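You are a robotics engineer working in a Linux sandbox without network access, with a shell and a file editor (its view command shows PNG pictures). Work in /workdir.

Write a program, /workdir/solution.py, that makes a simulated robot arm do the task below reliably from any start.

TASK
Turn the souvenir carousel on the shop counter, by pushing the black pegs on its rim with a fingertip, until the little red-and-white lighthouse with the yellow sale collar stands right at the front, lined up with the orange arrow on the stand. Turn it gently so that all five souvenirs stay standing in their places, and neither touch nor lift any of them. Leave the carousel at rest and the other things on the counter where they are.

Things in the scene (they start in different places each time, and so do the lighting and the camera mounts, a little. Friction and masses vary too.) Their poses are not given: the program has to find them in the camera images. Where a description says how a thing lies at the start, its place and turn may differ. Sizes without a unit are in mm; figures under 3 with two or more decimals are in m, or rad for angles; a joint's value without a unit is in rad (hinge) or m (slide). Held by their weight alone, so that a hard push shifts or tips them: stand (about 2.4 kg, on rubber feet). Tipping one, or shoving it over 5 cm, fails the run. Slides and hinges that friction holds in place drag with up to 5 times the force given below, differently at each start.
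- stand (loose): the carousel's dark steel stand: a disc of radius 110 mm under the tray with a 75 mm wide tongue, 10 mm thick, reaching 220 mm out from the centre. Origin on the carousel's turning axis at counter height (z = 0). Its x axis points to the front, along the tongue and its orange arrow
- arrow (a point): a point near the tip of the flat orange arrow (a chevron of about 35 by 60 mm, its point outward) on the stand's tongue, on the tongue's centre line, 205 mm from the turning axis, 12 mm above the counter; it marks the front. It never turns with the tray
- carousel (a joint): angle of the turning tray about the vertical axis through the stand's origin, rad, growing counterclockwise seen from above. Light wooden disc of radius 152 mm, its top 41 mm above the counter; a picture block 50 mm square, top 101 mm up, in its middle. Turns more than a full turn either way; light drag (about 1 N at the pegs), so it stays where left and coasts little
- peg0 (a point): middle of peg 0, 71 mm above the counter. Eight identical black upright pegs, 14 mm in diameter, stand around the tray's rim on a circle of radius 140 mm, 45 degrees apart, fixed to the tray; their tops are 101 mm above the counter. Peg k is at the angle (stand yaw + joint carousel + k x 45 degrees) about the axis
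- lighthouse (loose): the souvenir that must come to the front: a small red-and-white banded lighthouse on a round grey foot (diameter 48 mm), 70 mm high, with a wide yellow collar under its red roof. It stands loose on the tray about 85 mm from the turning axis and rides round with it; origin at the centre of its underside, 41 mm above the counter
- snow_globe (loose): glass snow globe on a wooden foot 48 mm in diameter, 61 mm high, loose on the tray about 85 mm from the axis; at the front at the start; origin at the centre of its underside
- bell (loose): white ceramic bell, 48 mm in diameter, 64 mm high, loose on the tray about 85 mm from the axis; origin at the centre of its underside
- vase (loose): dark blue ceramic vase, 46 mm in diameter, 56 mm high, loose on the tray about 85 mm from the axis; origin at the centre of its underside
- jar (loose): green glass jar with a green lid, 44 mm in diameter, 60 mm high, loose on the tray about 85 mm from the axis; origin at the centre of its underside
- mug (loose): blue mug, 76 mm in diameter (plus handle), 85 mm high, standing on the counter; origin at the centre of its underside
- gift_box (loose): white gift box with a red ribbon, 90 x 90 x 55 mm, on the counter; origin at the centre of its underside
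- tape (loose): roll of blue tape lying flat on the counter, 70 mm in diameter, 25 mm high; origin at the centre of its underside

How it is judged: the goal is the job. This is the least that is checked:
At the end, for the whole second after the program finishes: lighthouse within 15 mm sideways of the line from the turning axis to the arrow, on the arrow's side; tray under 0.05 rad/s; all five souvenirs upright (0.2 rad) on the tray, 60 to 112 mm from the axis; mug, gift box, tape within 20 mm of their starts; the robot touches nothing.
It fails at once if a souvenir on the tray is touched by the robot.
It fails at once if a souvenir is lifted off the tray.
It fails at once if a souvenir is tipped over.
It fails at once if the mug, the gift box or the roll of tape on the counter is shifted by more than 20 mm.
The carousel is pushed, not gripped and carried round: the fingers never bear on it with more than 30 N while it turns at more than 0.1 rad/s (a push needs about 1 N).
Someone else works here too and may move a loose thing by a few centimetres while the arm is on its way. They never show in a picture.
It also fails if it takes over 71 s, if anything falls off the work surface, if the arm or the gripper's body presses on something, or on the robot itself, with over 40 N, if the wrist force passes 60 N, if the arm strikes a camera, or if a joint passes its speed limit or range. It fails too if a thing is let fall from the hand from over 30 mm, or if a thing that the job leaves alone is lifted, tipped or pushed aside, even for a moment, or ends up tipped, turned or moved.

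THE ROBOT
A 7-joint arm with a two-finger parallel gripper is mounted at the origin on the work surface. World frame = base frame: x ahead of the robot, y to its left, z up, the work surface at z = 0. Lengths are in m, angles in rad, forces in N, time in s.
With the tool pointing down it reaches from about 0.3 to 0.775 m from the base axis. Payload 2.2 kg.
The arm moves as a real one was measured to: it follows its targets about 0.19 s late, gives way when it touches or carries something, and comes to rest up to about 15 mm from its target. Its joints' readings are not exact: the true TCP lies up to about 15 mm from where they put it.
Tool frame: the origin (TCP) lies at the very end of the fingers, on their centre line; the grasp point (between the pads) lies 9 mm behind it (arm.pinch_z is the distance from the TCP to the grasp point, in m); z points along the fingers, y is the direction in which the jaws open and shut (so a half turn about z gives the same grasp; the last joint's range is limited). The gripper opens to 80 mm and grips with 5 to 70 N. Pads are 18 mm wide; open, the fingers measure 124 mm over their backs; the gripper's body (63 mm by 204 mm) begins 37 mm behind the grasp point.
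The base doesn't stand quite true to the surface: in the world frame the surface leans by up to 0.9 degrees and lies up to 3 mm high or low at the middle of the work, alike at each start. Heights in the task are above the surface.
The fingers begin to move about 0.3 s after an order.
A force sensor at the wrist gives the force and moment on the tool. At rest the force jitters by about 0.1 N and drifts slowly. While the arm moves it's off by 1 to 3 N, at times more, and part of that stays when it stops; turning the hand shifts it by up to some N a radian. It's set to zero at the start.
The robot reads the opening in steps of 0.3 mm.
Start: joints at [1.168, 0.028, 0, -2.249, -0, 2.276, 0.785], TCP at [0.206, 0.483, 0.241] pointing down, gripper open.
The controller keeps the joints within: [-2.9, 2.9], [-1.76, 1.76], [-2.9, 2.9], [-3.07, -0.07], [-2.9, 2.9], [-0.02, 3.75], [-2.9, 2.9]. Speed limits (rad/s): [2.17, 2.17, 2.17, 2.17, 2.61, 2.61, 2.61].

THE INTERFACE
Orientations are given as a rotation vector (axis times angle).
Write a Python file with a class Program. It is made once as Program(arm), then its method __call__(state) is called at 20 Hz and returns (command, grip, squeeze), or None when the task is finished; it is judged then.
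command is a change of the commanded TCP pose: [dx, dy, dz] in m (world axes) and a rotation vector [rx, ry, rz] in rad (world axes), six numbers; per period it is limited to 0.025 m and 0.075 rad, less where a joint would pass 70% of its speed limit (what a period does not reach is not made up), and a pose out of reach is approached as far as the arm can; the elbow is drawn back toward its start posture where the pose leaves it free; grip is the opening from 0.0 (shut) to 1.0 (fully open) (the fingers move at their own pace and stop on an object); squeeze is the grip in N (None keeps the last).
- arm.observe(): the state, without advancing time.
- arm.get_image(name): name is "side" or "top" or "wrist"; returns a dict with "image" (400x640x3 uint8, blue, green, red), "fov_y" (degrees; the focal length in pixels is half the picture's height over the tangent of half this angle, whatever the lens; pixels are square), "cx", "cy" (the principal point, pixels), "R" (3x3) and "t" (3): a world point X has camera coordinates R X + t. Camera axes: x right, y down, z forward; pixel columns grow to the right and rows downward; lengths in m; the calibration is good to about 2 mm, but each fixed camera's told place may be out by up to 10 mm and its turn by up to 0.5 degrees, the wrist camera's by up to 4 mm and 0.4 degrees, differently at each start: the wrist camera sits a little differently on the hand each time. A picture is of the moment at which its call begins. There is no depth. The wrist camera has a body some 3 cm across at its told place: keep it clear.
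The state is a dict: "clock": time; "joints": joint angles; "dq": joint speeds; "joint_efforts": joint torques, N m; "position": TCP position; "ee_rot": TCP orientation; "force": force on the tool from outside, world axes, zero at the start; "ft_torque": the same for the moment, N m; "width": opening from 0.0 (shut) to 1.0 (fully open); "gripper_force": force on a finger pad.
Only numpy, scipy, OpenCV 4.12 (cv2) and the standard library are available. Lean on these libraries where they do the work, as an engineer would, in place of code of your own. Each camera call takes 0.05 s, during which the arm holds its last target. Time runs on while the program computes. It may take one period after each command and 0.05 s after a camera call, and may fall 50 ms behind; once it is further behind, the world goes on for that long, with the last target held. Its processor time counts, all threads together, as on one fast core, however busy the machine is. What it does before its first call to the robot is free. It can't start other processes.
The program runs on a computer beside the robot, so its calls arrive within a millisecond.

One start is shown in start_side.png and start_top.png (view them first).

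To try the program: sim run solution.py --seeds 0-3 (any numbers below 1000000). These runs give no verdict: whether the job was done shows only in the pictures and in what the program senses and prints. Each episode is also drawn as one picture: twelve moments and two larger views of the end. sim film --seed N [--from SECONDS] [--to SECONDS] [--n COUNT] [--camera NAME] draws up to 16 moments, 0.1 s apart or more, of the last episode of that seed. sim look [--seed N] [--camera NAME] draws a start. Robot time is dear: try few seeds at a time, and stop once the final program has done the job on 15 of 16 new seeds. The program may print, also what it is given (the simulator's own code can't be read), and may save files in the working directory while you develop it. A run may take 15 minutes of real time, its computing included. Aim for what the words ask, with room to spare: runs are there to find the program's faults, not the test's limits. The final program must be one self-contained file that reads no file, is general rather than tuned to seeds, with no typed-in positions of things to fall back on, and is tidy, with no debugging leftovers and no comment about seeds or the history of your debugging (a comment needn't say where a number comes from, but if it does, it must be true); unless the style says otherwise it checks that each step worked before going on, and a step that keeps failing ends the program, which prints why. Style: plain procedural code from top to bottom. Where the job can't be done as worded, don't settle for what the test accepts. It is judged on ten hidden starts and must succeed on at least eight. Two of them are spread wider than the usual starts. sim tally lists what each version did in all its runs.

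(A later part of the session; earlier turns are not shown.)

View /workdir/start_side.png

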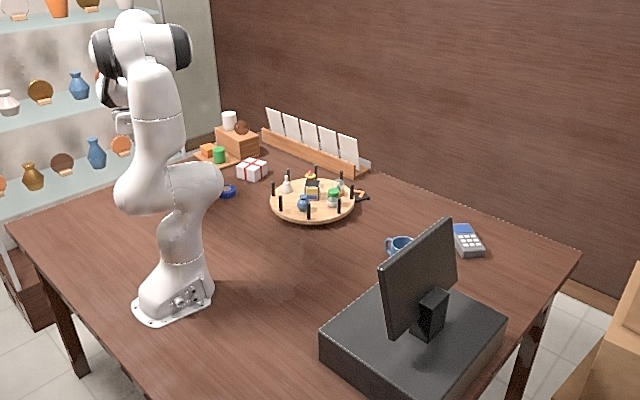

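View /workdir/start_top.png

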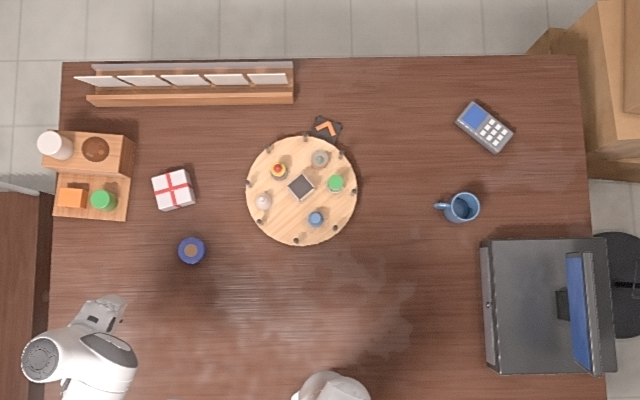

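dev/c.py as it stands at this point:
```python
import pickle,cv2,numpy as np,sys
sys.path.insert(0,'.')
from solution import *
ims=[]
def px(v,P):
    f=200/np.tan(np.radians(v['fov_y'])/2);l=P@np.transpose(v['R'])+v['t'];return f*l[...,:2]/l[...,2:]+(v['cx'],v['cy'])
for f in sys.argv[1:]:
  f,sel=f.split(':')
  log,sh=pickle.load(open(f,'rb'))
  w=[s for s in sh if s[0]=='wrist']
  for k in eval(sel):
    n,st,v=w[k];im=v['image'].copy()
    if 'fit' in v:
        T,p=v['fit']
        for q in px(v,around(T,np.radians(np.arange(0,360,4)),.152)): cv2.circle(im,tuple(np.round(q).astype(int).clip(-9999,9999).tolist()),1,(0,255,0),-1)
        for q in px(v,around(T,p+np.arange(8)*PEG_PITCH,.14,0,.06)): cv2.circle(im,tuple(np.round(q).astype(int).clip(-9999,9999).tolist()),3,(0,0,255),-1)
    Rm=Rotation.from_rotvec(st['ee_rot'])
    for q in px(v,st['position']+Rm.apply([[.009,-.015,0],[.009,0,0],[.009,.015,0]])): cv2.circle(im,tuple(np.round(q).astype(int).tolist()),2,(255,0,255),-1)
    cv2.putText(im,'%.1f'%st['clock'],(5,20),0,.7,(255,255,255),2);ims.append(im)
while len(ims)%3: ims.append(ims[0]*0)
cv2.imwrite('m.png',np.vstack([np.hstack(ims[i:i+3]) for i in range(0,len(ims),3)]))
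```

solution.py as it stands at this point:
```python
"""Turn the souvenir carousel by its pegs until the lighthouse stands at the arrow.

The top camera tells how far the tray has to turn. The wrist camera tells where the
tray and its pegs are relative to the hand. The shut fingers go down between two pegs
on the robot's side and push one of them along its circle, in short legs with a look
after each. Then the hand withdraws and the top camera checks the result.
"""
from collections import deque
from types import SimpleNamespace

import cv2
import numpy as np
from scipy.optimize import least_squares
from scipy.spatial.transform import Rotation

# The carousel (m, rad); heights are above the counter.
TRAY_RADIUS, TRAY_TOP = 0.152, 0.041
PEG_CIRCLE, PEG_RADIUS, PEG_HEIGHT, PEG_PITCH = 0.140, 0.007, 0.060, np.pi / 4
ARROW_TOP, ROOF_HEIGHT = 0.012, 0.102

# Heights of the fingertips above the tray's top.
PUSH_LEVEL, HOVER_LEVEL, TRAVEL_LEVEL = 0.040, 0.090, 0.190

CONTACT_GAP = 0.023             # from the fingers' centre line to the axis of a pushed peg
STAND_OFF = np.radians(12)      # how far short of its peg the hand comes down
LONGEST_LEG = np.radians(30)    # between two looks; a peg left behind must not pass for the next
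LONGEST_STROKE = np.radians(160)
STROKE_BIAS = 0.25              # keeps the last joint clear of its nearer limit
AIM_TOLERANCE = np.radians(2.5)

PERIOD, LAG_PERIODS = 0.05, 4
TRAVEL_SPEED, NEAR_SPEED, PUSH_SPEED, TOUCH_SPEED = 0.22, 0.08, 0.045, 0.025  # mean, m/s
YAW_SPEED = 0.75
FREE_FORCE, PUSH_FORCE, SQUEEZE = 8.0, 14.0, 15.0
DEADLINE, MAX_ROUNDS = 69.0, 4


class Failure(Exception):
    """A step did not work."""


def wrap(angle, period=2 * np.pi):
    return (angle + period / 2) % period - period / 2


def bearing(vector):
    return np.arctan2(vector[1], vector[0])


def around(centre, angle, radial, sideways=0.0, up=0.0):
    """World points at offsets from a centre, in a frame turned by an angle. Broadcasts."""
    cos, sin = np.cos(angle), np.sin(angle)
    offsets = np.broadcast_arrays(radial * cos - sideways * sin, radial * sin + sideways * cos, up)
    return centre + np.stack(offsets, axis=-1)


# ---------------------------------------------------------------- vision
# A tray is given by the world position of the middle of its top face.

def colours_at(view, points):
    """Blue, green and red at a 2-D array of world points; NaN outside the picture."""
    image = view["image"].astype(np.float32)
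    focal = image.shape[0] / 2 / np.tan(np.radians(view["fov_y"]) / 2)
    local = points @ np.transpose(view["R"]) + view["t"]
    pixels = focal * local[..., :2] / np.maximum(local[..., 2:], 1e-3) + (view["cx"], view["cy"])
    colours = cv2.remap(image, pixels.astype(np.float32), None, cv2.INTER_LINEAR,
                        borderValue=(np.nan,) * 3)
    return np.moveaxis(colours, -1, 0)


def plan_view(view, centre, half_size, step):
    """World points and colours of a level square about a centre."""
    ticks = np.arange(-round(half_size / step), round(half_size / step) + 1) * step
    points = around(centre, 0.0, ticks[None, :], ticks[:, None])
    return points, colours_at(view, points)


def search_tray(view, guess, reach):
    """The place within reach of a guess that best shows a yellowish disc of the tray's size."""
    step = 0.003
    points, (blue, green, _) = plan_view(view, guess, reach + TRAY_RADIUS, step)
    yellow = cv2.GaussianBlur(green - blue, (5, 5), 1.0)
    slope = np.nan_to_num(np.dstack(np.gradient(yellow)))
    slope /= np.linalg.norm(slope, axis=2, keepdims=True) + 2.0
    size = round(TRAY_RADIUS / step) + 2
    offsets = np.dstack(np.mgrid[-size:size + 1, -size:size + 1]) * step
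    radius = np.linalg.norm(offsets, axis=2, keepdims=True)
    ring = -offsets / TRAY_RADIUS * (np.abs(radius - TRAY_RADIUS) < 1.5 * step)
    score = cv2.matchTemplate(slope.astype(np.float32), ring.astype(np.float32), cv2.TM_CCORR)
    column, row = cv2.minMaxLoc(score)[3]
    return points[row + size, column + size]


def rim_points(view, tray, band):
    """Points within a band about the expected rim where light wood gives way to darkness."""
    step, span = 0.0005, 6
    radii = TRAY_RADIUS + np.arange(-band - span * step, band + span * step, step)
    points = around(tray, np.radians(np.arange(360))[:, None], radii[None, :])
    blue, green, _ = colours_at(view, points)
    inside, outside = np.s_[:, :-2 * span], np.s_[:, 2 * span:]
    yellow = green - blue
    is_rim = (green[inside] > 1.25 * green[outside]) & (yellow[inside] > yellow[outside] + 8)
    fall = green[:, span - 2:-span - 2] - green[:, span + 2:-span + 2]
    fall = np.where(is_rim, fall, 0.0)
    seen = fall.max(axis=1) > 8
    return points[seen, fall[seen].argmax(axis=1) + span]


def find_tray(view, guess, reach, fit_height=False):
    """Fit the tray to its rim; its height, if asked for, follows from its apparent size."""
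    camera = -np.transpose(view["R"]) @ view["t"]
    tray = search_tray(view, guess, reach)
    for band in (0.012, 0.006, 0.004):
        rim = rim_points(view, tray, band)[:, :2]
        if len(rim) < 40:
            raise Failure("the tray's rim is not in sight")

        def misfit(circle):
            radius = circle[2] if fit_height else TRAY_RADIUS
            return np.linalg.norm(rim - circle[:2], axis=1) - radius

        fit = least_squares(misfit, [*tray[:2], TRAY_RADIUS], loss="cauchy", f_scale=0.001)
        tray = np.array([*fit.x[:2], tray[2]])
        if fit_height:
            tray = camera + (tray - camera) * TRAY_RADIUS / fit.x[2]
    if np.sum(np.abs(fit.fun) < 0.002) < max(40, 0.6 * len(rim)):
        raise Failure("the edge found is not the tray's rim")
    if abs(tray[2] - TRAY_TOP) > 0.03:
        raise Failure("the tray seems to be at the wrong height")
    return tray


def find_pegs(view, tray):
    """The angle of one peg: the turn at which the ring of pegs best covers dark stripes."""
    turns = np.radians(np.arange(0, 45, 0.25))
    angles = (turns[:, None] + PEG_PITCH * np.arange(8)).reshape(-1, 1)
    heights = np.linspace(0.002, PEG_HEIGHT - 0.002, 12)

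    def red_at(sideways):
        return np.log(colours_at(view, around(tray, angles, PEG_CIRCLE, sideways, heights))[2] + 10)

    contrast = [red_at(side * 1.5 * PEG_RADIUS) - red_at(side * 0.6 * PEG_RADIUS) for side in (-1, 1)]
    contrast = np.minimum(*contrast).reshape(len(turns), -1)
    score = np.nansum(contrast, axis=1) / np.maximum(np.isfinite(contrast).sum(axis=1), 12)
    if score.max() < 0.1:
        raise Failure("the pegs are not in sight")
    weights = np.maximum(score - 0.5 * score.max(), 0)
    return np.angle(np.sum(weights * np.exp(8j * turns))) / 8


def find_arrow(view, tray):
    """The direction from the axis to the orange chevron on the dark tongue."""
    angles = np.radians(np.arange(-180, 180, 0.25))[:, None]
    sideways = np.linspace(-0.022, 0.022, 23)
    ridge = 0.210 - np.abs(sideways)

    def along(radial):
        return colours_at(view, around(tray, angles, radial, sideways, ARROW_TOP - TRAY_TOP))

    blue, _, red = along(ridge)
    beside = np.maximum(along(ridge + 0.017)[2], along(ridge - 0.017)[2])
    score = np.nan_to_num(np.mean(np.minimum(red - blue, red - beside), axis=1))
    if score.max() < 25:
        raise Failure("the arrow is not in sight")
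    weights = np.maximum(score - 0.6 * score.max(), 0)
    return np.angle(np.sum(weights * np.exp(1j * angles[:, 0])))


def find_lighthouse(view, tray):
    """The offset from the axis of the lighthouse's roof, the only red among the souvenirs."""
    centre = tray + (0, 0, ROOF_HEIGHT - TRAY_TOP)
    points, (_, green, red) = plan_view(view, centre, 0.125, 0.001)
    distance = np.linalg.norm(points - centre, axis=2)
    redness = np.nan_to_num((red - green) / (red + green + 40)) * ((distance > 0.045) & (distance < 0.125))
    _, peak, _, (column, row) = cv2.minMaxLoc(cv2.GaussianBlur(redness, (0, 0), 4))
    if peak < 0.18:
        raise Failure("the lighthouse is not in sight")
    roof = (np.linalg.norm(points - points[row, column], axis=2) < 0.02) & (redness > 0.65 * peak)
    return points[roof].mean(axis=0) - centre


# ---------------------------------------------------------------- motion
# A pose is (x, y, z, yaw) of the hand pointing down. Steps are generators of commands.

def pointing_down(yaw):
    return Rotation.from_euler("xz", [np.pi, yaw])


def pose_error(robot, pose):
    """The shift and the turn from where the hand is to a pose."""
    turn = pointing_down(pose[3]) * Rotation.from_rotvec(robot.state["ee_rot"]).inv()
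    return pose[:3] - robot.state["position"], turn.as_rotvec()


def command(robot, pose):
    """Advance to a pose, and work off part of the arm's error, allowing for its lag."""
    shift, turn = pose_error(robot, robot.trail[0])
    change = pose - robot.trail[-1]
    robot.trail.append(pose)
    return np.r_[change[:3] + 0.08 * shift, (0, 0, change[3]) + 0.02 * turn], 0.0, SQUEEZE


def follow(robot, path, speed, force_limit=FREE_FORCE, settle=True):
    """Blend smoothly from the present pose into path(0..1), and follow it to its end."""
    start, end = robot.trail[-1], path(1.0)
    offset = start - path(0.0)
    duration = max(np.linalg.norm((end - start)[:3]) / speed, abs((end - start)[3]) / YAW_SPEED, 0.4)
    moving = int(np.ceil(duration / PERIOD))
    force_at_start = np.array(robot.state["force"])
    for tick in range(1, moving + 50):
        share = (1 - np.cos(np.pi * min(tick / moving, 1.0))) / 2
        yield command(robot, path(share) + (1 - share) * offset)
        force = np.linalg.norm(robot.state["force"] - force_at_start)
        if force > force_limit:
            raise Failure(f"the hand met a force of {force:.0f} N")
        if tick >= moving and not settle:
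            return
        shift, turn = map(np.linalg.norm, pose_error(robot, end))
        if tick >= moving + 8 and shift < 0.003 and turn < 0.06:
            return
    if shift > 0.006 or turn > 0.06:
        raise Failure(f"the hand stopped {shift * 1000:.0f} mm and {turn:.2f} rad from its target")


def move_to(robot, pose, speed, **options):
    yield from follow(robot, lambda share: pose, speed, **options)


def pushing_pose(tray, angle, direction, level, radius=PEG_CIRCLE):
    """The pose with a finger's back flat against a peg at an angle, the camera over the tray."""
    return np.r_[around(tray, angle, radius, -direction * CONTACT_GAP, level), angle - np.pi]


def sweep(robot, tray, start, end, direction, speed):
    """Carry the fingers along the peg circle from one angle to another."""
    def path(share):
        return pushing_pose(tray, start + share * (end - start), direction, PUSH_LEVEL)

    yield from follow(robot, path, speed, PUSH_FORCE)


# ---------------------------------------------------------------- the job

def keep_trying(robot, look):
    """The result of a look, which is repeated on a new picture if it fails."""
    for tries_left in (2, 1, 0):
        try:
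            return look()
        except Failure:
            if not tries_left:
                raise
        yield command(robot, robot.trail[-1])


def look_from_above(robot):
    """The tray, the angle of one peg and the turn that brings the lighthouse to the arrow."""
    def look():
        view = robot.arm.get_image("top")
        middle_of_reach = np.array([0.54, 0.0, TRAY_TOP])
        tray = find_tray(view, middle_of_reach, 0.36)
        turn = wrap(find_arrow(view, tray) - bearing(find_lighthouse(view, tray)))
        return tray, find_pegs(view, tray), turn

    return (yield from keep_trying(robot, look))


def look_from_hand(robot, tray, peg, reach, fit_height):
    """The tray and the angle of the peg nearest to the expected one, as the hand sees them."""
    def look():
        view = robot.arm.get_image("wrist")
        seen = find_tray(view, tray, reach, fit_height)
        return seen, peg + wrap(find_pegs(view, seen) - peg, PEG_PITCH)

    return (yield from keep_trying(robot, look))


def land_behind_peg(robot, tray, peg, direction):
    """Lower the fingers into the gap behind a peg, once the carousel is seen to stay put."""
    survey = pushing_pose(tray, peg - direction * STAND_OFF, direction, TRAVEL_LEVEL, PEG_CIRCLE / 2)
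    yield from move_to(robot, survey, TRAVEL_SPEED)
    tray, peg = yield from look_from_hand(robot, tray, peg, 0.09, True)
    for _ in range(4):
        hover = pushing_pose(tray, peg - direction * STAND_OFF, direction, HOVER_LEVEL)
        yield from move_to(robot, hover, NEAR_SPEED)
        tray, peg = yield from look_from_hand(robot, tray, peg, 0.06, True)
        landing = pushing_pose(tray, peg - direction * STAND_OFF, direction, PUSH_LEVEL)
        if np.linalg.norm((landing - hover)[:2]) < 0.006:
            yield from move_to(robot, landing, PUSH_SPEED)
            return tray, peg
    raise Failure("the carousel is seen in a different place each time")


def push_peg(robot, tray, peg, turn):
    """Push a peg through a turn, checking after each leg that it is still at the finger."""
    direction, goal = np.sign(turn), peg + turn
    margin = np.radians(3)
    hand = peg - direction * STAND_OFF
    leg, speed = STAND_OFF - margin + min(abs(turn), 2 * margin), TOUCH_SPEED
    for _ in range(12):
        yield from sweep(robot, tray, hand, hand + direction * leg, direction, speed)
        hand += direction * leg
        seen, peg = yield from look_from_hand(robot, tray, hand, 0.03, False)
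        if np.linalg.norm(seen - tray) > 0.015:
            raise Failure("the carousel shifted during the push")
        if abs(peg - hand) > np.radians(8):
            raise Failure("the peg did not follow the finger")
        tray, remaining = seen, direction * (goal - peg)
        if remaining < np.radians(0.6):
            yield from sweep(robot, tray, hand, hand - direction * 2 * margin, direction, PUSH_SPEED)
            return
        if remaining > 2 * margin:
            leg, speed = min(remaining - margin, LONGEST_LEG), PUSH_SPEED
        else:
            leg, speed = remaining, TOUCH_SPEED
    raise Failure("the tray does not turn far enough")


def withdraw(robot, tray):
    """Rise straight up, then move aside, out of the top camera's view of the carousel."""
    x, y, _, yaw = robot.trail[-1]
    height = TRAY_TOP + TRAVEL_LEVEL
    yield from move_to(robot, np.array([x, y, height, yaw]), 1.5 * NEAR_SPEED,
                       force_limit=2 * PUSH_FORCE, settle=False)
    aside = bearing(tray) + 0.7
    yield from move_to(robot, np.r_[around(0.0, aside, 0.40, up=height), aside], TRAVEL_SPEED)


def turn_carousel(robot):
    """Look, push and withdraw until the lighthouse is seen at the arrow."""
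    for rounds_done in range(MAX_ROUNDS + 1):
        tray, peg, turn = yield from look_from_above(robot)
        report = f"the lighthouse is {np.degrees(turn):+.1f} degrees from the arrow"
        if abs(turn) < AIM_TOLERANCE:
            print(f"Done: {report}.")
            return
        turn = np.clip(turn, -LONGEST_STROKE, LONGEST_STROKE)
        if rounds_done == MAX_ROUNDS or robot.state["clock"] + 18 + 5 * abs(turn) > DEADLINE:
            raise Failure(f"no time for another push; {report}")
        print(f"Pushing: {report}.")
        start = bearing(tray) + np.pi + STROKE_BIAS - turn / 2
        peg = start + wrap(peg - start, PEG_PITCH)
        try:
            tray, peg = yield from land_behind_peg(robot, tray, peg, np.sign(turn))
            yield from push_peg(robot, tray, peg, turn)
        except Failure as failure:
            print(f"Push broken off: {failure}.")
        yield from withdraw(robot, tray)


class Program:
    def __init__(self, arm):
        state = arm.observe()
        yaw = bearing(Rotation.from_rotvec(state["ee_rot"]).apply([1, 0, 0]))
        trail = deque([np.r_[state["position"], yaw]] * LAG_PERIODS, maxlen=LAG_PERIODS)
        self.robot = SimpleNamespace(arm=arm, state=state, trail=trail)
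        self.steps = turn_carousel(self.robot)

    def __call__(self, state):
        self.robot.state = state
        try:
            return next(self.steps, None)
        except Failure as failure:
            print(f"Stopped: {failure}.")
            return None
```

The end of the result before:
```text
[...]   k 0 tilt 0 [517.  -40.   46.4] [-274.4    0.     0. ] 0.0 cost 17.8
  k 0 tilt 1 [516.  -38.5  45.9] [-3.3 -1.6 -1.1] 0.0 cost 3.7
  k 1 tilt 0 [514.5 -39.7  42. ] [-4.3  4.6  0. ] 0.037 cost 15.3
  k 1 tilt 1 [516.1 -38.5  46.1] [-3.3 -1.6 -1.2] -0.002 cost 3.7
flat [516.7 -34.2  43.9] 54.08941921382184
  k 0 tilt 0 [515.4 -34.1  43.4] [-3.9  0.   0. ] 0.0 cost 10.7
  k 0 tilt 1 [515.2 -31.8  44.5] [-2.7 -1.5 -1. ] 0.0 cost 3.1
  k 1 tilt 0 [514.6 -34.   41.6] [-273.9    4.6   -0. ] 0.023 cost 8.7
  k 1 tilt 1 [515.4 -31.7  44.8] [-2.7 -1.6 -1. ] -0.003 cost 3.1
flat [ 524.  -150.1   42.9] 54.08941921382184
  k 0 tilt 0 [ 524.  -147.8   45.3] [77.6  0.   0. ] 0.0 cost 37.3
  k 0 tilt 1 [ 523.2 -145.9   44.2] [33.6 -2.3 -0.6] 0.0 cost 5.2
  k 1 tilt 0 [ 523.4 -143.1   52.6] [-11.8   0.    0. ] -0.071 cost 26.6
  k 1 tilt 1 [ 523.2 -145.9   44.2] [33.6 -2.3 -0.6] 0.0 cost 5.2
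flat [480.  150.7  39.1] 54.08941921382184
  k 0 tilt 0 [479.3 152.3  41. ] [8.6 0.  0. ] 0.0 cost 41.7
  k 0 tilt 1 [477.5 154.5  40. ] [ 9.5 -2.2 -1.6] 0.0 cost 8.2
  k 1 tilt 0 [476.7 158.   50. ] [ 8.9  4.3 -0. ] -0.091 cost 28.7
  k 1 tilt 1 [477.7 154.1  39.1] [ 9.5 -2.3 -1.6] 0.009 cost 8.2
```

```bash
cd /workdir; python3 - <<'E'
s=open('solution.py').read()
a=s.index('def rim_points'); b=s.index('def find_arrow')
s=s[:a]+'''def search_pegs(view, tray):
    """The angle of one peg: the turn at which the ring of pegs best covers dark stripes."""
    turns = np.radians(np.arange(0, 45, 0.5))
    angles = (turns[:, None] + PEG_PITCH * np.arange(8)).reshape(-1, 1)
    heights = np.linspace(0.0, 0.7 * PEG_HEIGHT, 10)
    left, middle, right = (
        np.log(colours_at(view, around(tray, angles, PEG_CIRCLE, sideways, heights))[2] + 10)
        for sideways in (-2 * PEG_RADIUS, 0.0, 2 * PEG_RADIUS))
    contrast = np.nan_to_num(np.minimum(left, right) - middle).mean(axis=1)
    score = np.maximum(contrast, 0).reshape(len(turns), 8).sum(axis=1)
    return turns[gaussian_filter1d(score, 2, mode="wrap").argmax()]


def outline(model, pivot, camera):
    """Points on the rim and on the pegs' flanks, with directions along and across each edge.

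    The model is the tray's x, y, z, a peg's angle, and the two angles by which the scene
    seems to lean about a pivot. Each direction across points from light to dark.
    """
    tray, lean = model[:3], Rotation.from_rotvec([*model[4:], 0.0])
    angles = np.radians(np.arange(RIM_POINTS) * 360 / RIM_POINTS)
    pegs = np.repeat(model[3] + PEG_PITCH * np.arange(8), 16)
    axes = around(tray, pegs, PEG_CIRCLE, up=np.tile(np.linspace(0.003, PEG_HEIGHT - 0.005, 16), 8))
    flank = around(0.0, bearing((axes - camera).T), 0.0, 1.0)
    points = np.vstack([around(tray, angles, TRAY_RADIUS), axes - PEG_RADIUS * flank, axes + PEG_RADIUS * flank])
    along = np.vstack([around(0.0, angles, 0.0, 1.0), np.tile([0.0, 0.0, 1.0], (2 * len(axes), 1))])
    across = np.vstack([around(0.0, angles, 1.0), flank, -flank])
    return pivot + lean.apply(points - pivot), along, across


def nearest_edges(view, points, across, band):
    """The sharpest light-to-dark step within a band about each point, and whether there is one."""
    step, span = 0.0004, 3
    offsets = np.arange(-band - span * step, band + span * step, step)
    samples = points[:, None] + offsets[:, None] * across[:, None]
    blue, green, red = colours_at(view, samples)
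    light, dark = np.s_[:, :-2 * span], np.s_[:, 2 * span:]
    fall = np.nan_to_num(red[light] - red[dark])
    on_wood = (red > green) & (green > blue + 8)
    fall[:RIM_POINTS] *= on_wood[light][:RIM_POINTS]
    return samples[np.arange(len(points)), fall.argmax(axis=1) + span], fall.max(axis=1) > 12


def fit_carousel(view, prior, doubt, pivot):
    """Fit the model to the picture's edges: first the rim alone, then with the pegs.

    The doubt says how far each of the prior's numbers may be out. The peg that is
    returned is the one nearest to the prior's.
    """
    camera = -np.transpose(view["R"]) @ view["t"]
    model = np.r_[search_tray(view, prior[:3], doubt[0]), prior[3:]]
    for stage, band in enumerate((0.012, 0.006, 0.007, 0.004, 0.003)):
        if stage == 2:
            model[3] = prior[3] + wrap(search_pegs(view, model[:3]) - prior[3], PEG_PITCH)
        points, along, across = outline(model, pivot, camera)
        edges, seen = nearest_edges(view, points, across, band)
        seen[RIM_POINTS:] &= stage >= 2
        normals = np.cross(edges - camera, along)
        normals /= np.linalg.norm(normals, axis=1, keepdims=True)

        def misfit(trial):
            gaps = np.sum((outline(trial, pivot, camera)[0] - camera) * normals, axis=1)
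            return np.r_[np.arctan(gaps / (band / 3)) * (band / 0.003) * seen, 1.5 * (trial - prior) / doubt]

        fit = least_squares(misfit, model, x_scale=[0.01] * 3 + [0.05] * 3, max_nfev=6)
        model = fit.x
    fitting = seen & (np.abs(fit.fun[:len(seen)]) < 0.9)
    if fitting[:RIM_POINTS].sum() < 25 or fitting[RIM_POINTS:].sum() < 15:
        raise Failure("the tray's rim and pegs are not in sight")
    if abs(model[2] - TRAY_TOP) > 0.03 or np.linalg.norm(model[4:]) > 0.12:
        raise Failure("the tray is seen in an impossible pose")
    return model


'''+s[b:]
s=s.replace("from scipy.optimize","from scipy.ndimage import gaussian_filter1d\nfrom scipy.optimize")
s=s.replace("CONTACT_GAP = 0.023 ",'''# How far the tray's x, y, z, a peg's angle and the lean may be from what is expected.
DOUBT_FROM_ABOVE = np.array([0.36, 0.36, 0.002, 1.0, 0.005, 0.005])
DOUBT_AT_SURVEY = np.array([0.09, 0.09, 0.015, 1.0, 0.04, 0.04])
DOUBT_AT_HOVER = np.array([0.06, 0.06, 0.005, 1.0, 0.01, 0.01])
DOUBT_AT_PUSH = np.array([0.03, 0.03, 0.002, 1.0, 0.004, 0.004])
RIM_POINTS = 240

CONTACT_GAP = 0.023 ''').replace("0.040, 0.090, 0.190","0.043, 0.090, 0.190")
a=s.index('def command('); b=s.index('def move_to')
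s=s[:a]+'''def command(robot, pose, gain=0.0):
    """Advance to a pose, and work off a share of the arm's error, allowing for its lag."""
    shift, turn = pose_error(robot, robot.trail[0])
    change = pose - robot.trail[-1]
    robot.trail.append(pose)
    return np.r_[change[:3] + gain * shift, (0, 0, change[3]) + gain / 4 * turn], 0.0, SQUEEZE


def follow(robot, path, speed, touching=False):
    """Blend smoothly from the present pose into path(0..1), follow it and come to rest.

    At rest against a peg the arm's error is left alone: working it off only builds up force.
    """
    start, end = robot.trail[-1], path(1.0)
    offset = start - path(0.0)
    duration = max(np.linalg.norm((end - start)[:3]) / speed, abs((end - start)[3]) / YAW_SPEED, 0.4)
    moving = int(np.ceil(duration / PERIOD))
    force_at_start = np.array(robot.state["force"])
    for tick in range(1, moving + 50):
        share = (1 - np.cos(np.pi * min(tick / moving, 1.0))) / 2
        gain = 0.0 if touching and tick > moving + LAG_PERIODS else GAIN
        yield command(robot, path(share) + (1 - share) * offset, gain)
        force = np.linalg.norm(robot.state["force"] - force_at_start)
        if force > (PUSH_FORCE if touching else FREE_FORCE):
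            raise Failure(f"the hand met a force of {force:.0f} N")
        shift, turn = map(np.linalg.norm, pose_error(robot, end))
        if tick >= moving + 2 * LAG_PERIODS and shift < (0.015 if touching else 0.006) and turn < 0.08:
            return
    raise Failure(f"the hand stopped {shift * 1000:.0f} mm and {turn:.2f} rad from its target")


'''+s[b:]
s=s.replace("speed, **options):","speed, touching=False):").replace("speed, **options)","speed, touching)").replace("path, speed, PUSH_FORCE)","path, speed, touching=True)")
s=s.replace("PERIOD, LAG_PERIODS = 0.05, 4","PERIOD, LAG_PERIODS, GAIN = 0.05, 4, 0.06")
s=s.replace('''1.5 * NEAR_SPEED,
                       force_limit=2 * PUSH_FORCE, settle=False)''','''1.5 * NEAR_SPEED, touching=True)''')
s=s.replace('''        tray = find_tray(view, middle_of_reach, 0.36)
''','''        model = fit_carousel(view, np.r_[middle_of_reach, 0, 0, 0], DOUBT_FROM_ABOVE, middle_of_reach)
        tray, peg = model[:3], model[3]
''').replace("return tray, find_pegs(view, tray), turn","return tray, peg, turn")
a=s.index('def look_from_hand'); b=s.index('def land_behind')
s=s[:a]+'''def look_from_hand(robot, tray, peg, doubt):
    """The tray and the angle of the peg nearest to the expected one, as the hand sees them.

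    The hand leans a little from what the joints say, so the lean is fitted too, about the fingertips.
    """
    def look():
        view = robot.arm.get_image("wrist")
        return fit_carousel(view, np.r_[tray, peg, robot.lean], doubt, robot.state["position"])

    model = yield from keep_trying(robot, look)
    robot.lean = model[4:]
    return model[:3], model[3]


'''+s[b:]
s=s.replace("peg, 0.09, True)","peg, DOUBT_AT_SURVEY)").replace("peg, 0.06, True)","peg, DOUBT_AT_HOVER)").replace("hand, 0.03, False)","hand, DOUBT_AT_PUSH)").replace("trail=trail)","trail=trail, lean=np.zeros(2))").replace("np.radians(0.6)","np.radians(0.8)").replace("[:2]) < 0.006","[:2]) < 0.008")
open('solution.py','w').write(s)
t=open('dev/tail.py').read().replace("reach,fh","doubt").replace("""'q7 %.2f'""","""'lean',np.degrees(robot.lean).round(1),'q7 %.2f'""").replace("['fit']=r","['fit']=(*r,robot.lean)")
open('dev/tail.py','w').write(t)
t=open('dev/c.py').read().replace("T,p=v['fit']","T,p,ln=v['fit'];pv=st['position'];LL=lambda X:pv+Rotation.from_rotvec([*ln,0]).apply(X-pv)").replace("px(v,around(T,np.radians(np.arange(0,360,4)),.152))","px(v,LL(around(T,np.radians(np.arange(0,360,4)),.152)))").replace("px(v,around(T,p+np.arange(8)*PEG_PITCH,.14,0,.06))","px(v,LL(around(T,p+np.arange(8)*PEG_PITCH,.14,0,.06)))")
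open('dev/c.py','w').write(t)
E
cat > dev/e.py <<'E'
import pickle,cv2,numpy as np,sys,time
sys.path.insert(0,'.')
src=open('solution.py').read().replace("    if fitting[:RIM","    print('   in',fitting[:RIM_POINTS].sum(),seen[:RIM_POINTS].sum(),fitting[RIM_POINTS:].sum(),seen[RIM_POINTS:].sum(),end=' ')\n    if fitting[:RIM")
exec(src)
for f in sys.argv[1:]:
  log,sh=pickle.load(open(f,'rb'));print(f);m=None
  for n,st,v in sh:
    t0=time.process_time()
    try:
      if n=='top':
        c=np.array([.54,0,.041]);M=fit_carousel(v,np.r_[c,0,0,0],DOUBT_FROM_ABOVE,c)
        if m is None or 'ep' in f: m=np.r_[M[:4],0,0]
        ex=np.degrees([find_arrow(v,M[:3]),bearing(find_lighthouse(v,M[:3]))]).round(1)
      elif n=='wrist' and st['clock']>1:
        z=st['position'][2];M=m=fit_carousel(v,m,DOUBT_AT_SURVEY if z>.2 else DOUBT_AT_HOVER if z>.1 else DOUBT_AT_PUSH,st['position']);v['fit']=(m[:3],m[3],m[4:]);ex=round(z,3)
      else: continue
      print(n,(M[:3]*1e3).round(1),np.degrees(M[3:]).round(1),ex,round(time.process_time()-t0,2))
    except Failure as e: print(n,e)
  pickle.dump((log,sh),open(f,'wb'))
E
python3 dev/e.py dev/probe.pkl dev/ep*.pkl;python3 dev/c.py "dev/ep0_838.pkl:[0]" "dev/ep1_838.pkl:[0,2,3,7,8,9,10,11]"
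```

View /workdir/m.png

```text
dev/probe.pkl
   in 207 234 100 247 top [510.8 -32.7  41.7] [-3.6  0.  -0.1] [  5.6 141.7] 0.19
   in 150 155 77 136 wrist [513.2 -35.2  42.8] [-3.4 -1.5 -0.5] 0.378 0.13
   in 117 135 55 137 top the lighthouse is not in sight
   in 122 126 60 152 wrist [507.9 -33.3  41.8] [-3.2 -1.4 -1.7] 0.283 0.13
   in 136 161 80 178 top the lighthouse is not in sight
   in 98 98 49 94 wrist [510.8 -29.3  40.7] [-2.8 -1.3 -1.6] 0.172 0.12
   in 142 175 70 163 top [510.1 -32.6  43.5] [-4.  -0.1 -0.2] [  5.6 141.4] 0.18
   in 83 83 70 100 wrist [514.  -27.8  40.6] [-2.7 -1.5 -1.4] 0.17 0.12
   in 150 177 71 180 top [510.8 -32.7  41.6] [-3.8  0.  -0.1] [  5.6 142. ] 0.18
   in 90 92 66 98 wrist [508.5 -31.3  41.8] [-2.7 -1.3 -1.3] 0.171 0.12
   in 139 162 77 173 top [510.8 -32.6  41.9] [-3.6 -0.1 -0. ] [  5.6 141.9] 0.18
dev/ep0_838.pkl
   in 197 238 106 218 top [ 527.4 -128.1   41.8] [-12.7  -0.   -0.2] [-33.5 113.5] 0.18
   in 133 133 59 144 wrist [ 526.1 -140.4   44.4] [-11.6  -2.    0.4] 0.231 0.12
   in 132 132 59 143 wrist [ 527.8 -140.1   44.3] [-11.8  -2.1   0.8] 0.231 0.13
   in 131 133 58 142 wrist [ 528.8 -139.7   44.3] [-12.   -2.2   1. ] 0.231 0.13
   in 194 235 105 216 top [ 527.6 -128.2   41.2] [-12.8   0.   -0.1] [-33.5 113.7] 0.17
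   in 134 134 63 140 wrist [ 526.6 -140.1   44.4] [-11.7  -2.1   0.5] 0.231 0.12
   in 132 134 64 151 wrist [ 528.1 -139.4   44.3] [-11.9  -2.3   0.8] 0.231 0.13
   in 131 133 58 143 wrist [ 528.3 -139.7   44.2] [-11.9  -2.2   0.9] 0.231 0.12
   in 196 234 98 219 top [ 527.7 -128.1   41. ] [-12.7  -0.   -0.1] [-33.6 113.9] 0.18
   in 132 133 54 142 wrist [ 527.5 -141.5   44. ] [-11.8  -1.8   0.7] 0.231 0.12
   in 134 135 59 140 wrist [ 528.8 -139.8   44.2] [-12.   -2.2   1. ] 0.231 0.13
   in 133 135 61 144 wrist [ 527.4 -140.2   44.2] [-11.8  -2.1   0.7] 0.231 0.13
   in 200 234 105 218 top [ 527.6 -128.2   41. ] [-12.9   0.   -0.1] [-33.5 113.7] 0.17
   in 131 133 64 143 wrist [ 527.6 -139.4   44.4] [-11.9  -2.3   0.7] 0.231 0.12
   in 132 132 68 147 wrist [ 528.5 -138.8   44.4] [-12.   -2.4   0.9] 0.231 0.13
   in 135 135 60 144 wrist [ 527.2 -140.1   44.3] [-11.7  -2.1   0.6] 0.231 0.13
   in 197 235 107 218 top [ 527.6 -128.1   41.2] [-12.8  -0.   -0.1] [-33.5 113.8] 0.17
dev/ep1_838.pkl
   in 192 234 93 224 top [462.9 182.3  36.6] [ 8.6 -0.4 -0.2] [ 30.9 120.2] 0.24
   in 131 132 83 160 wrist [476.2 158.9  40.2] [ 9.3 -1.6 -0.8] 0.231 0.12
   in 74 76 48 68 wrist [472.4 157.3  40.5] [ 9.7 -1.2 -0.7] 0.129 0.12
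   in 74 78 43 76 wrist [472.8 157.2  40.3] [ 9.8 -0.9 -0.7] 0.129 0.12
   in 39 41 22 40 wrist [471.9 159.5  40.5] [ 7.9 -0.9 -0.7] 0.079 0.12
   in 200 235 130 240 top [463.1 182.2  36.1] [20.3 -0.2  0. ] [31.  87.1] 0.17
   in 127 127 92 159 wrist [473.2 162.1  40.6] [21.7 -1.8 -1. ] 0.231 0.12
   in 65 69 51 74 wrist [470.2 162.5  41.1] [22.3 -1.6 -1. ] 0.127 0.13
   in 70 73 50 79 wrist [470.7 162.2  40.7] [22.2 -1.4 -0.9] 0.13 0.13
   in 40 42 28 47 wrist [470.2 164.3  39.6] [20.6 -1.4 -0.9] 0.08 0.12
   in 43 43 33 45 wrist [470.5 169.6  38.4] [34.5 -1.4 -0.9] 0.079 0.12
   in 43 43 41 52 wrist [471.2 172.   37.1] [13.1 -1.4 -1. ] 0.08 0.12
   in 40 40 34 49 wrist [471.2 172.3  37. ] [13.2 -1.4 -1. ] 0.08 0.12
   in 43 43 35 49 wrist [471.  172.6  36.6] [12.1 -1.4 -1. ] 0.08 0.12
   in 199 233 75 245 top [463.4 182.5  35.6] [ 9.6 -0.4  0.1] [30.9 30.6] 0.17
```

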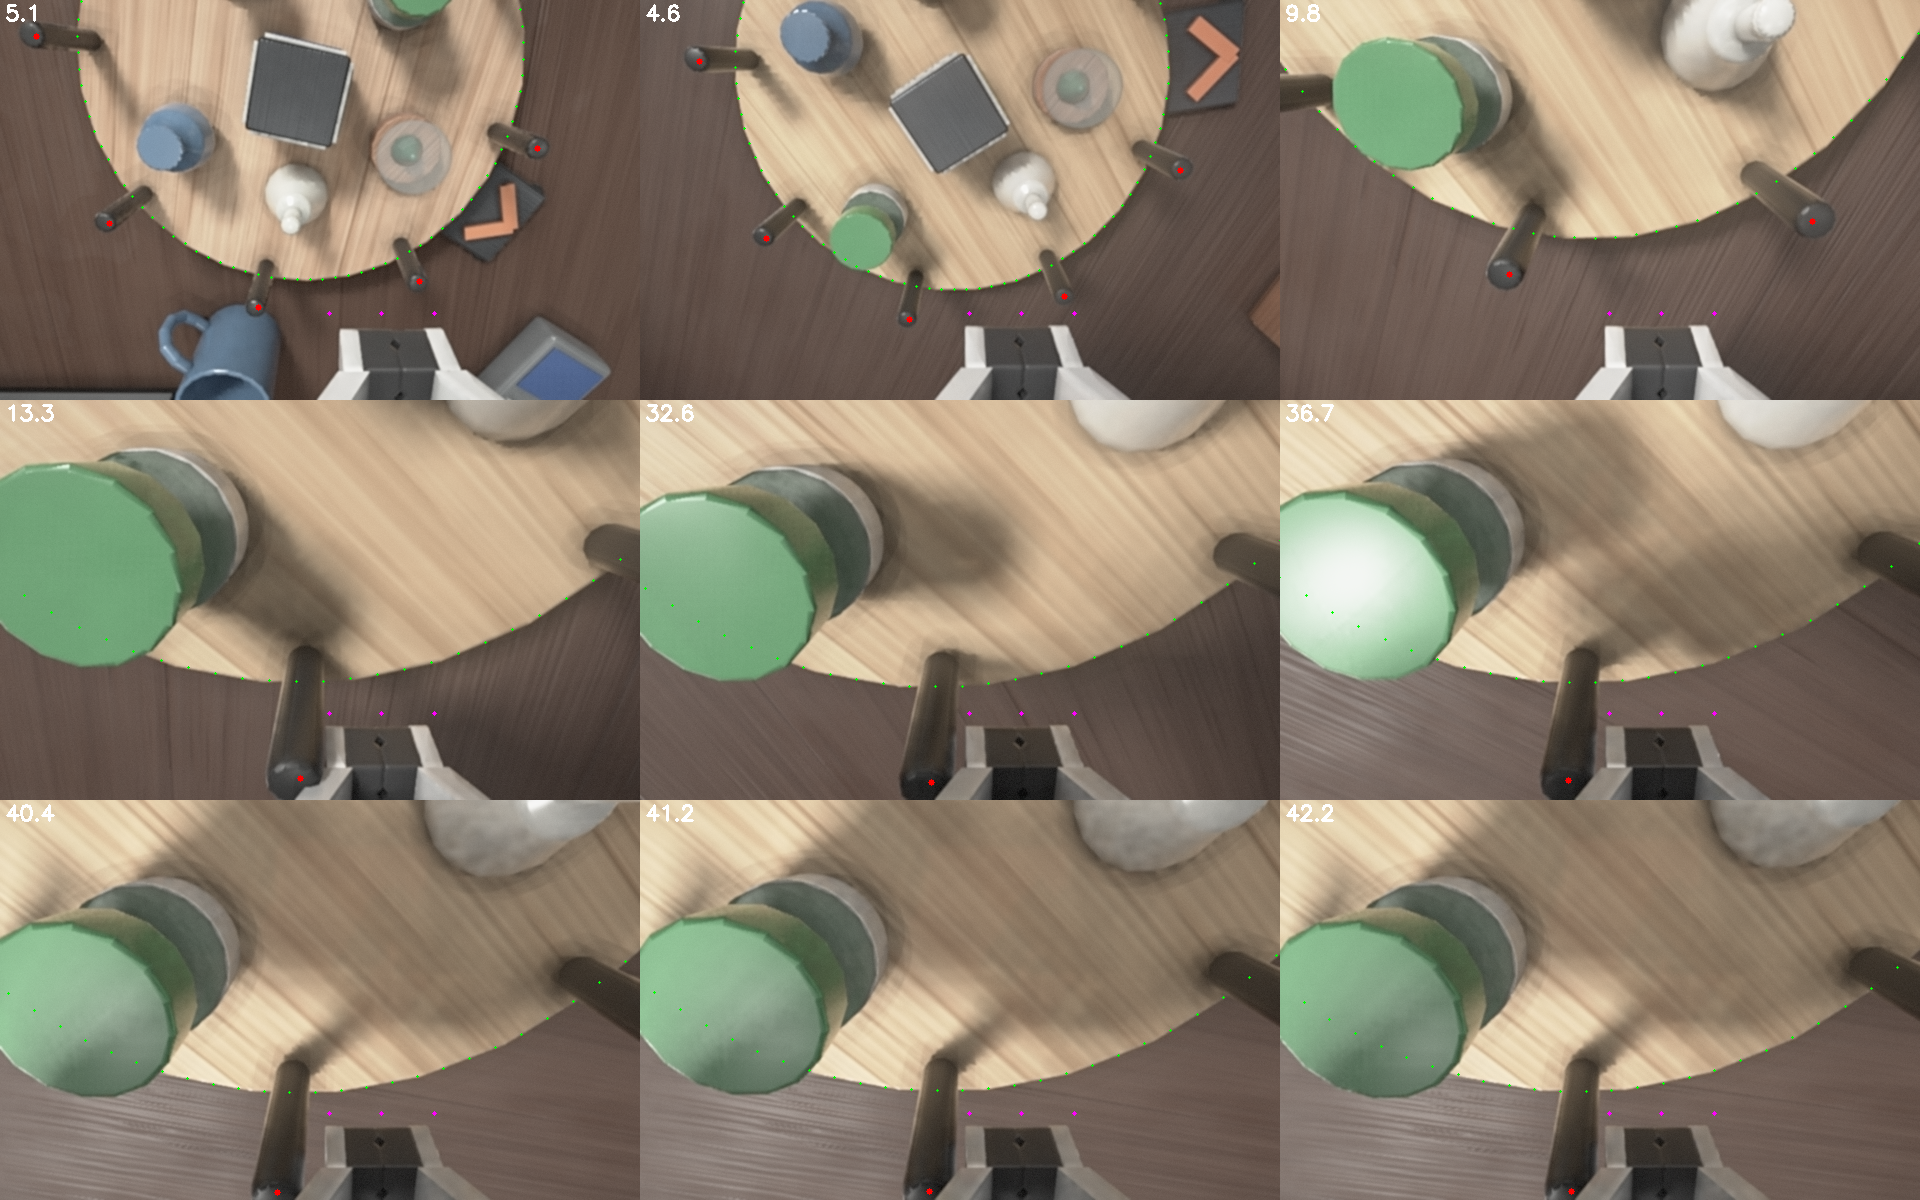

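```bash
cd /workdir; sed -i 's/DOUBT_AT_PUSH = np.array(\[0.03, 0.03/DOUBT_AT_PUSH = np.array([0.012, 0.012/; s/sum() < 25 or fitting\[RIM_POINTS:\].sum() < 15/sum() < 15 or fitting[RIM_POINTS:].sum() < 12/' solution.py; mkdir dev/old; mv dev/ep* dev/old; cat solution.py dev/tail.py > dev/run.py; sim run dev/run.py --seeds 0,2,5
```

```text
seed 0: ran (28.45 s, 0.2 s of it while the program computed)
  peaks (forces smoothed over 0.04 s; joint_speed as a share of its limit): {'wrist_N': 8.38, 'joint_speed': 0.38}
  printed:
    Pushing: the lighthouse is -147.0 degrees from the arrow.
      t=5.3 tray [ 526.7 -141.3   44.2] peg 258.2 exp 257.3 F [-0.5  0.  -0.3] err [-5.3  1.8  0.4] lean [-1.8  0.6] q7 -1.20
      t=7.4 tray [ 524.6 -141.7   44.2] peg 258.2 exp 258.2 F [-0.7  0.2 -0.3] err [-0.3  0.7  2.1] lean [-1.4  0.6] q7 -1.31
      t=10.8 tray [ 524.9 -140.4   45. ] peg 258.3 exp 255.2 F [ 3.7 -0.7 -2. ] err [-3.9  1.3  1.2] lean [-1.3  0.7] q7 -1.09
      t=12.9 tray [ 522.9 -138.7   43.3] peg 226.8 exp 225.2 F [ 3.3 -2.6 -2.8] err [ 5.3  1.1 -1.1] lean [-1.4  0.6] q7 -0.58
      t=15.1 tray [ 523.2 -134.    43.4] peg 197.1 exp 195.2 F [-0.4 -5.4 -0.1] err [ 5.1 -1.6 -0.9] lean [-1.5  0.6] q7 0.04
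      t=17.3 tray [ 524.7 -131.1   42.2] peg 166.0 exp 165.2 F [-4.  -3.7  0.6] err [ 3.7 -4.8 -0. ] lean [-1.4  0.5] q7 0.76
      t=19.5 tray [ 527.1 -129.3   41.9] peg 136.1 exp 135.2 F [-4.  -2.8  1.8] err [-0.4 -3.8 -2.8] lean [-1.3  0.4] q7 1.48
      t=21.2 tray [ 528.8 -130.1   42.5] peg 112.0 exp 113.2 F [-3.8 -1.7  5.5] err [-5.4 -3.7 -2.7] lean [-1.2  0.2] q7 1.96
      t=22.1 tray [ 528.5 -130.2   42.5] peg 111.9 exp 112.3 F [-4.3 -0.9  6.1] err [-1.8 -3.2 -2. ] lean [-1.2 -0. ] q7 1.97
    Done: the lighthouse is +1.4 degrees from the arrow.
    /workdir/dev/ep2_838.pkl
seed 2: ran (26.69 s, 0.19 s of it while the program computed)
  peaks (forces smoothed over 0.04 s; joint_speed as a share of its limit): {'wrist_N': 3.09, 'joint_speed': 0.35}
  printed:
    Pushing: the lighthouse is +129.7 degrees from the arrow.
      t=5.3 tray [ 521.4 -118.    42.7] peg 97.7 exp 96.9 F [-0.2 -0.  -0. ] err [-4.3 -0.2  3.9] lean [-1.4 -0.6] q7 2.36
      t=7.3 tray [ 524.8 -115.6   41.7] peg 98.2 exp 97.7 F [-0.8  0.   0.3] err [ 1.2 -0.5  2.6] lean [-1.5 -0.7] q7 2.45
      t=10.7 tray [ 525.1 -114.7   41.7] peg 101.5 exp 101.2 F [ 0.9  0.4 -1. ] err [-0.7 -0.6  0.8] lean [-1.5 -0.8] q7 2.23
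      t=12.8 tray [ 523.9 -113.8   40.8] peg 132.8 exp 131.2 F [ 0.1  0.6 -0.6] err [ 3.3  1.  -1.4] lean [-1.5 -0.8] q7 1.65
      t=14.9 tray [ 522.  -114.4   39.7] peg 162.4 exp 161.2 F [-0.4  1.2  1.7] err [ 2.   2.1 -1.4] lean [-1.5 -0.8] q7 0.98
      t=17.1 tray [ 520.4 -116.2   39.1] peg 191.5 exp 191.2 F [ 0.2  1.  -0.2] err [ 4.6  0.2 -1.4] lean [-1.6 -0.9] q7 0.25
      t=19.2 tray [ 519.4 -120.    39.5] peg 223.2 exp 221.2 F [-1.5 -0.3  1.3] err [-1.5  3.9 -0.3] lean [-1.6 -0.9] q7 -0.41
      t=20.3 tray [ 519.3 -120.7   39.6] peg 227.8 exp 225.9 F [-1.2  0.7  1.2] err [-2.5  0.1  0.2] lean [-1.6 -1. ] q7 -0.50
    Done: the lighthouse is -0.2 degrees from the arrow.
    /workdir/dev/ep1_838.pkl
seed 5: ran (23.42 s, 0.27 s of it while the program computed)
  peaks (forces smoothed over 0.04 s; joint_speed as a share of its limit): {'wrist_N': 6.17, 'joint_speed': 0.45}
  printed:
    Pushing: the lighthouse is -86.6 degrees from the arrow.
      t=4.0 tray [546.5 161.   40.1] peg 276.9 exp 275.5 F [ 0.  -0.5  0.1] err [-5.2 -1.7  2.2] lean [-1.4 -2.2] q7 -0.98
      t=6.1 tray [549.7 161.5  39.6] peg 277.3 exp 276.9 F [ 0.1 -0.6 -0. ] err [1.3 0.3 1.4] lean [-1.3 -1.3] q7 -1.10
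      t=9.5 tray [550.7 162.8  40. ] peg 276.4 exp 274.3 F [ 3.6 -0.7 -1. ] err [-4.9  0.5  0.3] lean [-1.3 -1.2] q7 -0.87
      t=11.6 tray [552.  164.7  39.6] peg 244.1 exp 244.3 F [ 3.9 -1.3 -2.1] err [4.1 1.3 0.2] lean [-1.3 -1.2] q7 -0.32
      t=13.7 tray [552.9 165.2  37.8] peg 214.5 exp 214.3 F [ 1.2 -3.5 -2.1] err [4.8 0.2 0.2] lean [-1.3 -1.1] q7 0.31
      t=15.3 tray [553.7 165.6  37.5] peg 193.2 exp 193.4 F [-2.6 -4.3  1.3] err [ 5.4 -2.2 -0.7] lean [-1.2 -1.2] q7 0.81
      t=16.2 tray [553.6 165.6  37.2] peg 191.5 exp 191.0 F [-2.9 -5.   0.4] err [ 5.  -0.3 -1.1] lean [-1.2 -1.2] q7 0.86
      t=17.0 tray [553.5 165.6  37.1] peg 190.6 exp 190.1 F [-2.3 -4.5 -0.7] err [ 3.5 -0.7 -1.9] lean [-1.2 -1.2] q7 0.88
    Done: the lighthouse is +1.3 degrees from the arrow.
    /workdir/dev/ep0_838.pkl
seed 0 drawn, picture: /workdir/pics/film_6_0.png
seed 2 drawn, picture: /workdir/pics/film_6_2.png
seed 5 drawn, picture: /workdir/pics/film_6_5.png
3 run
```

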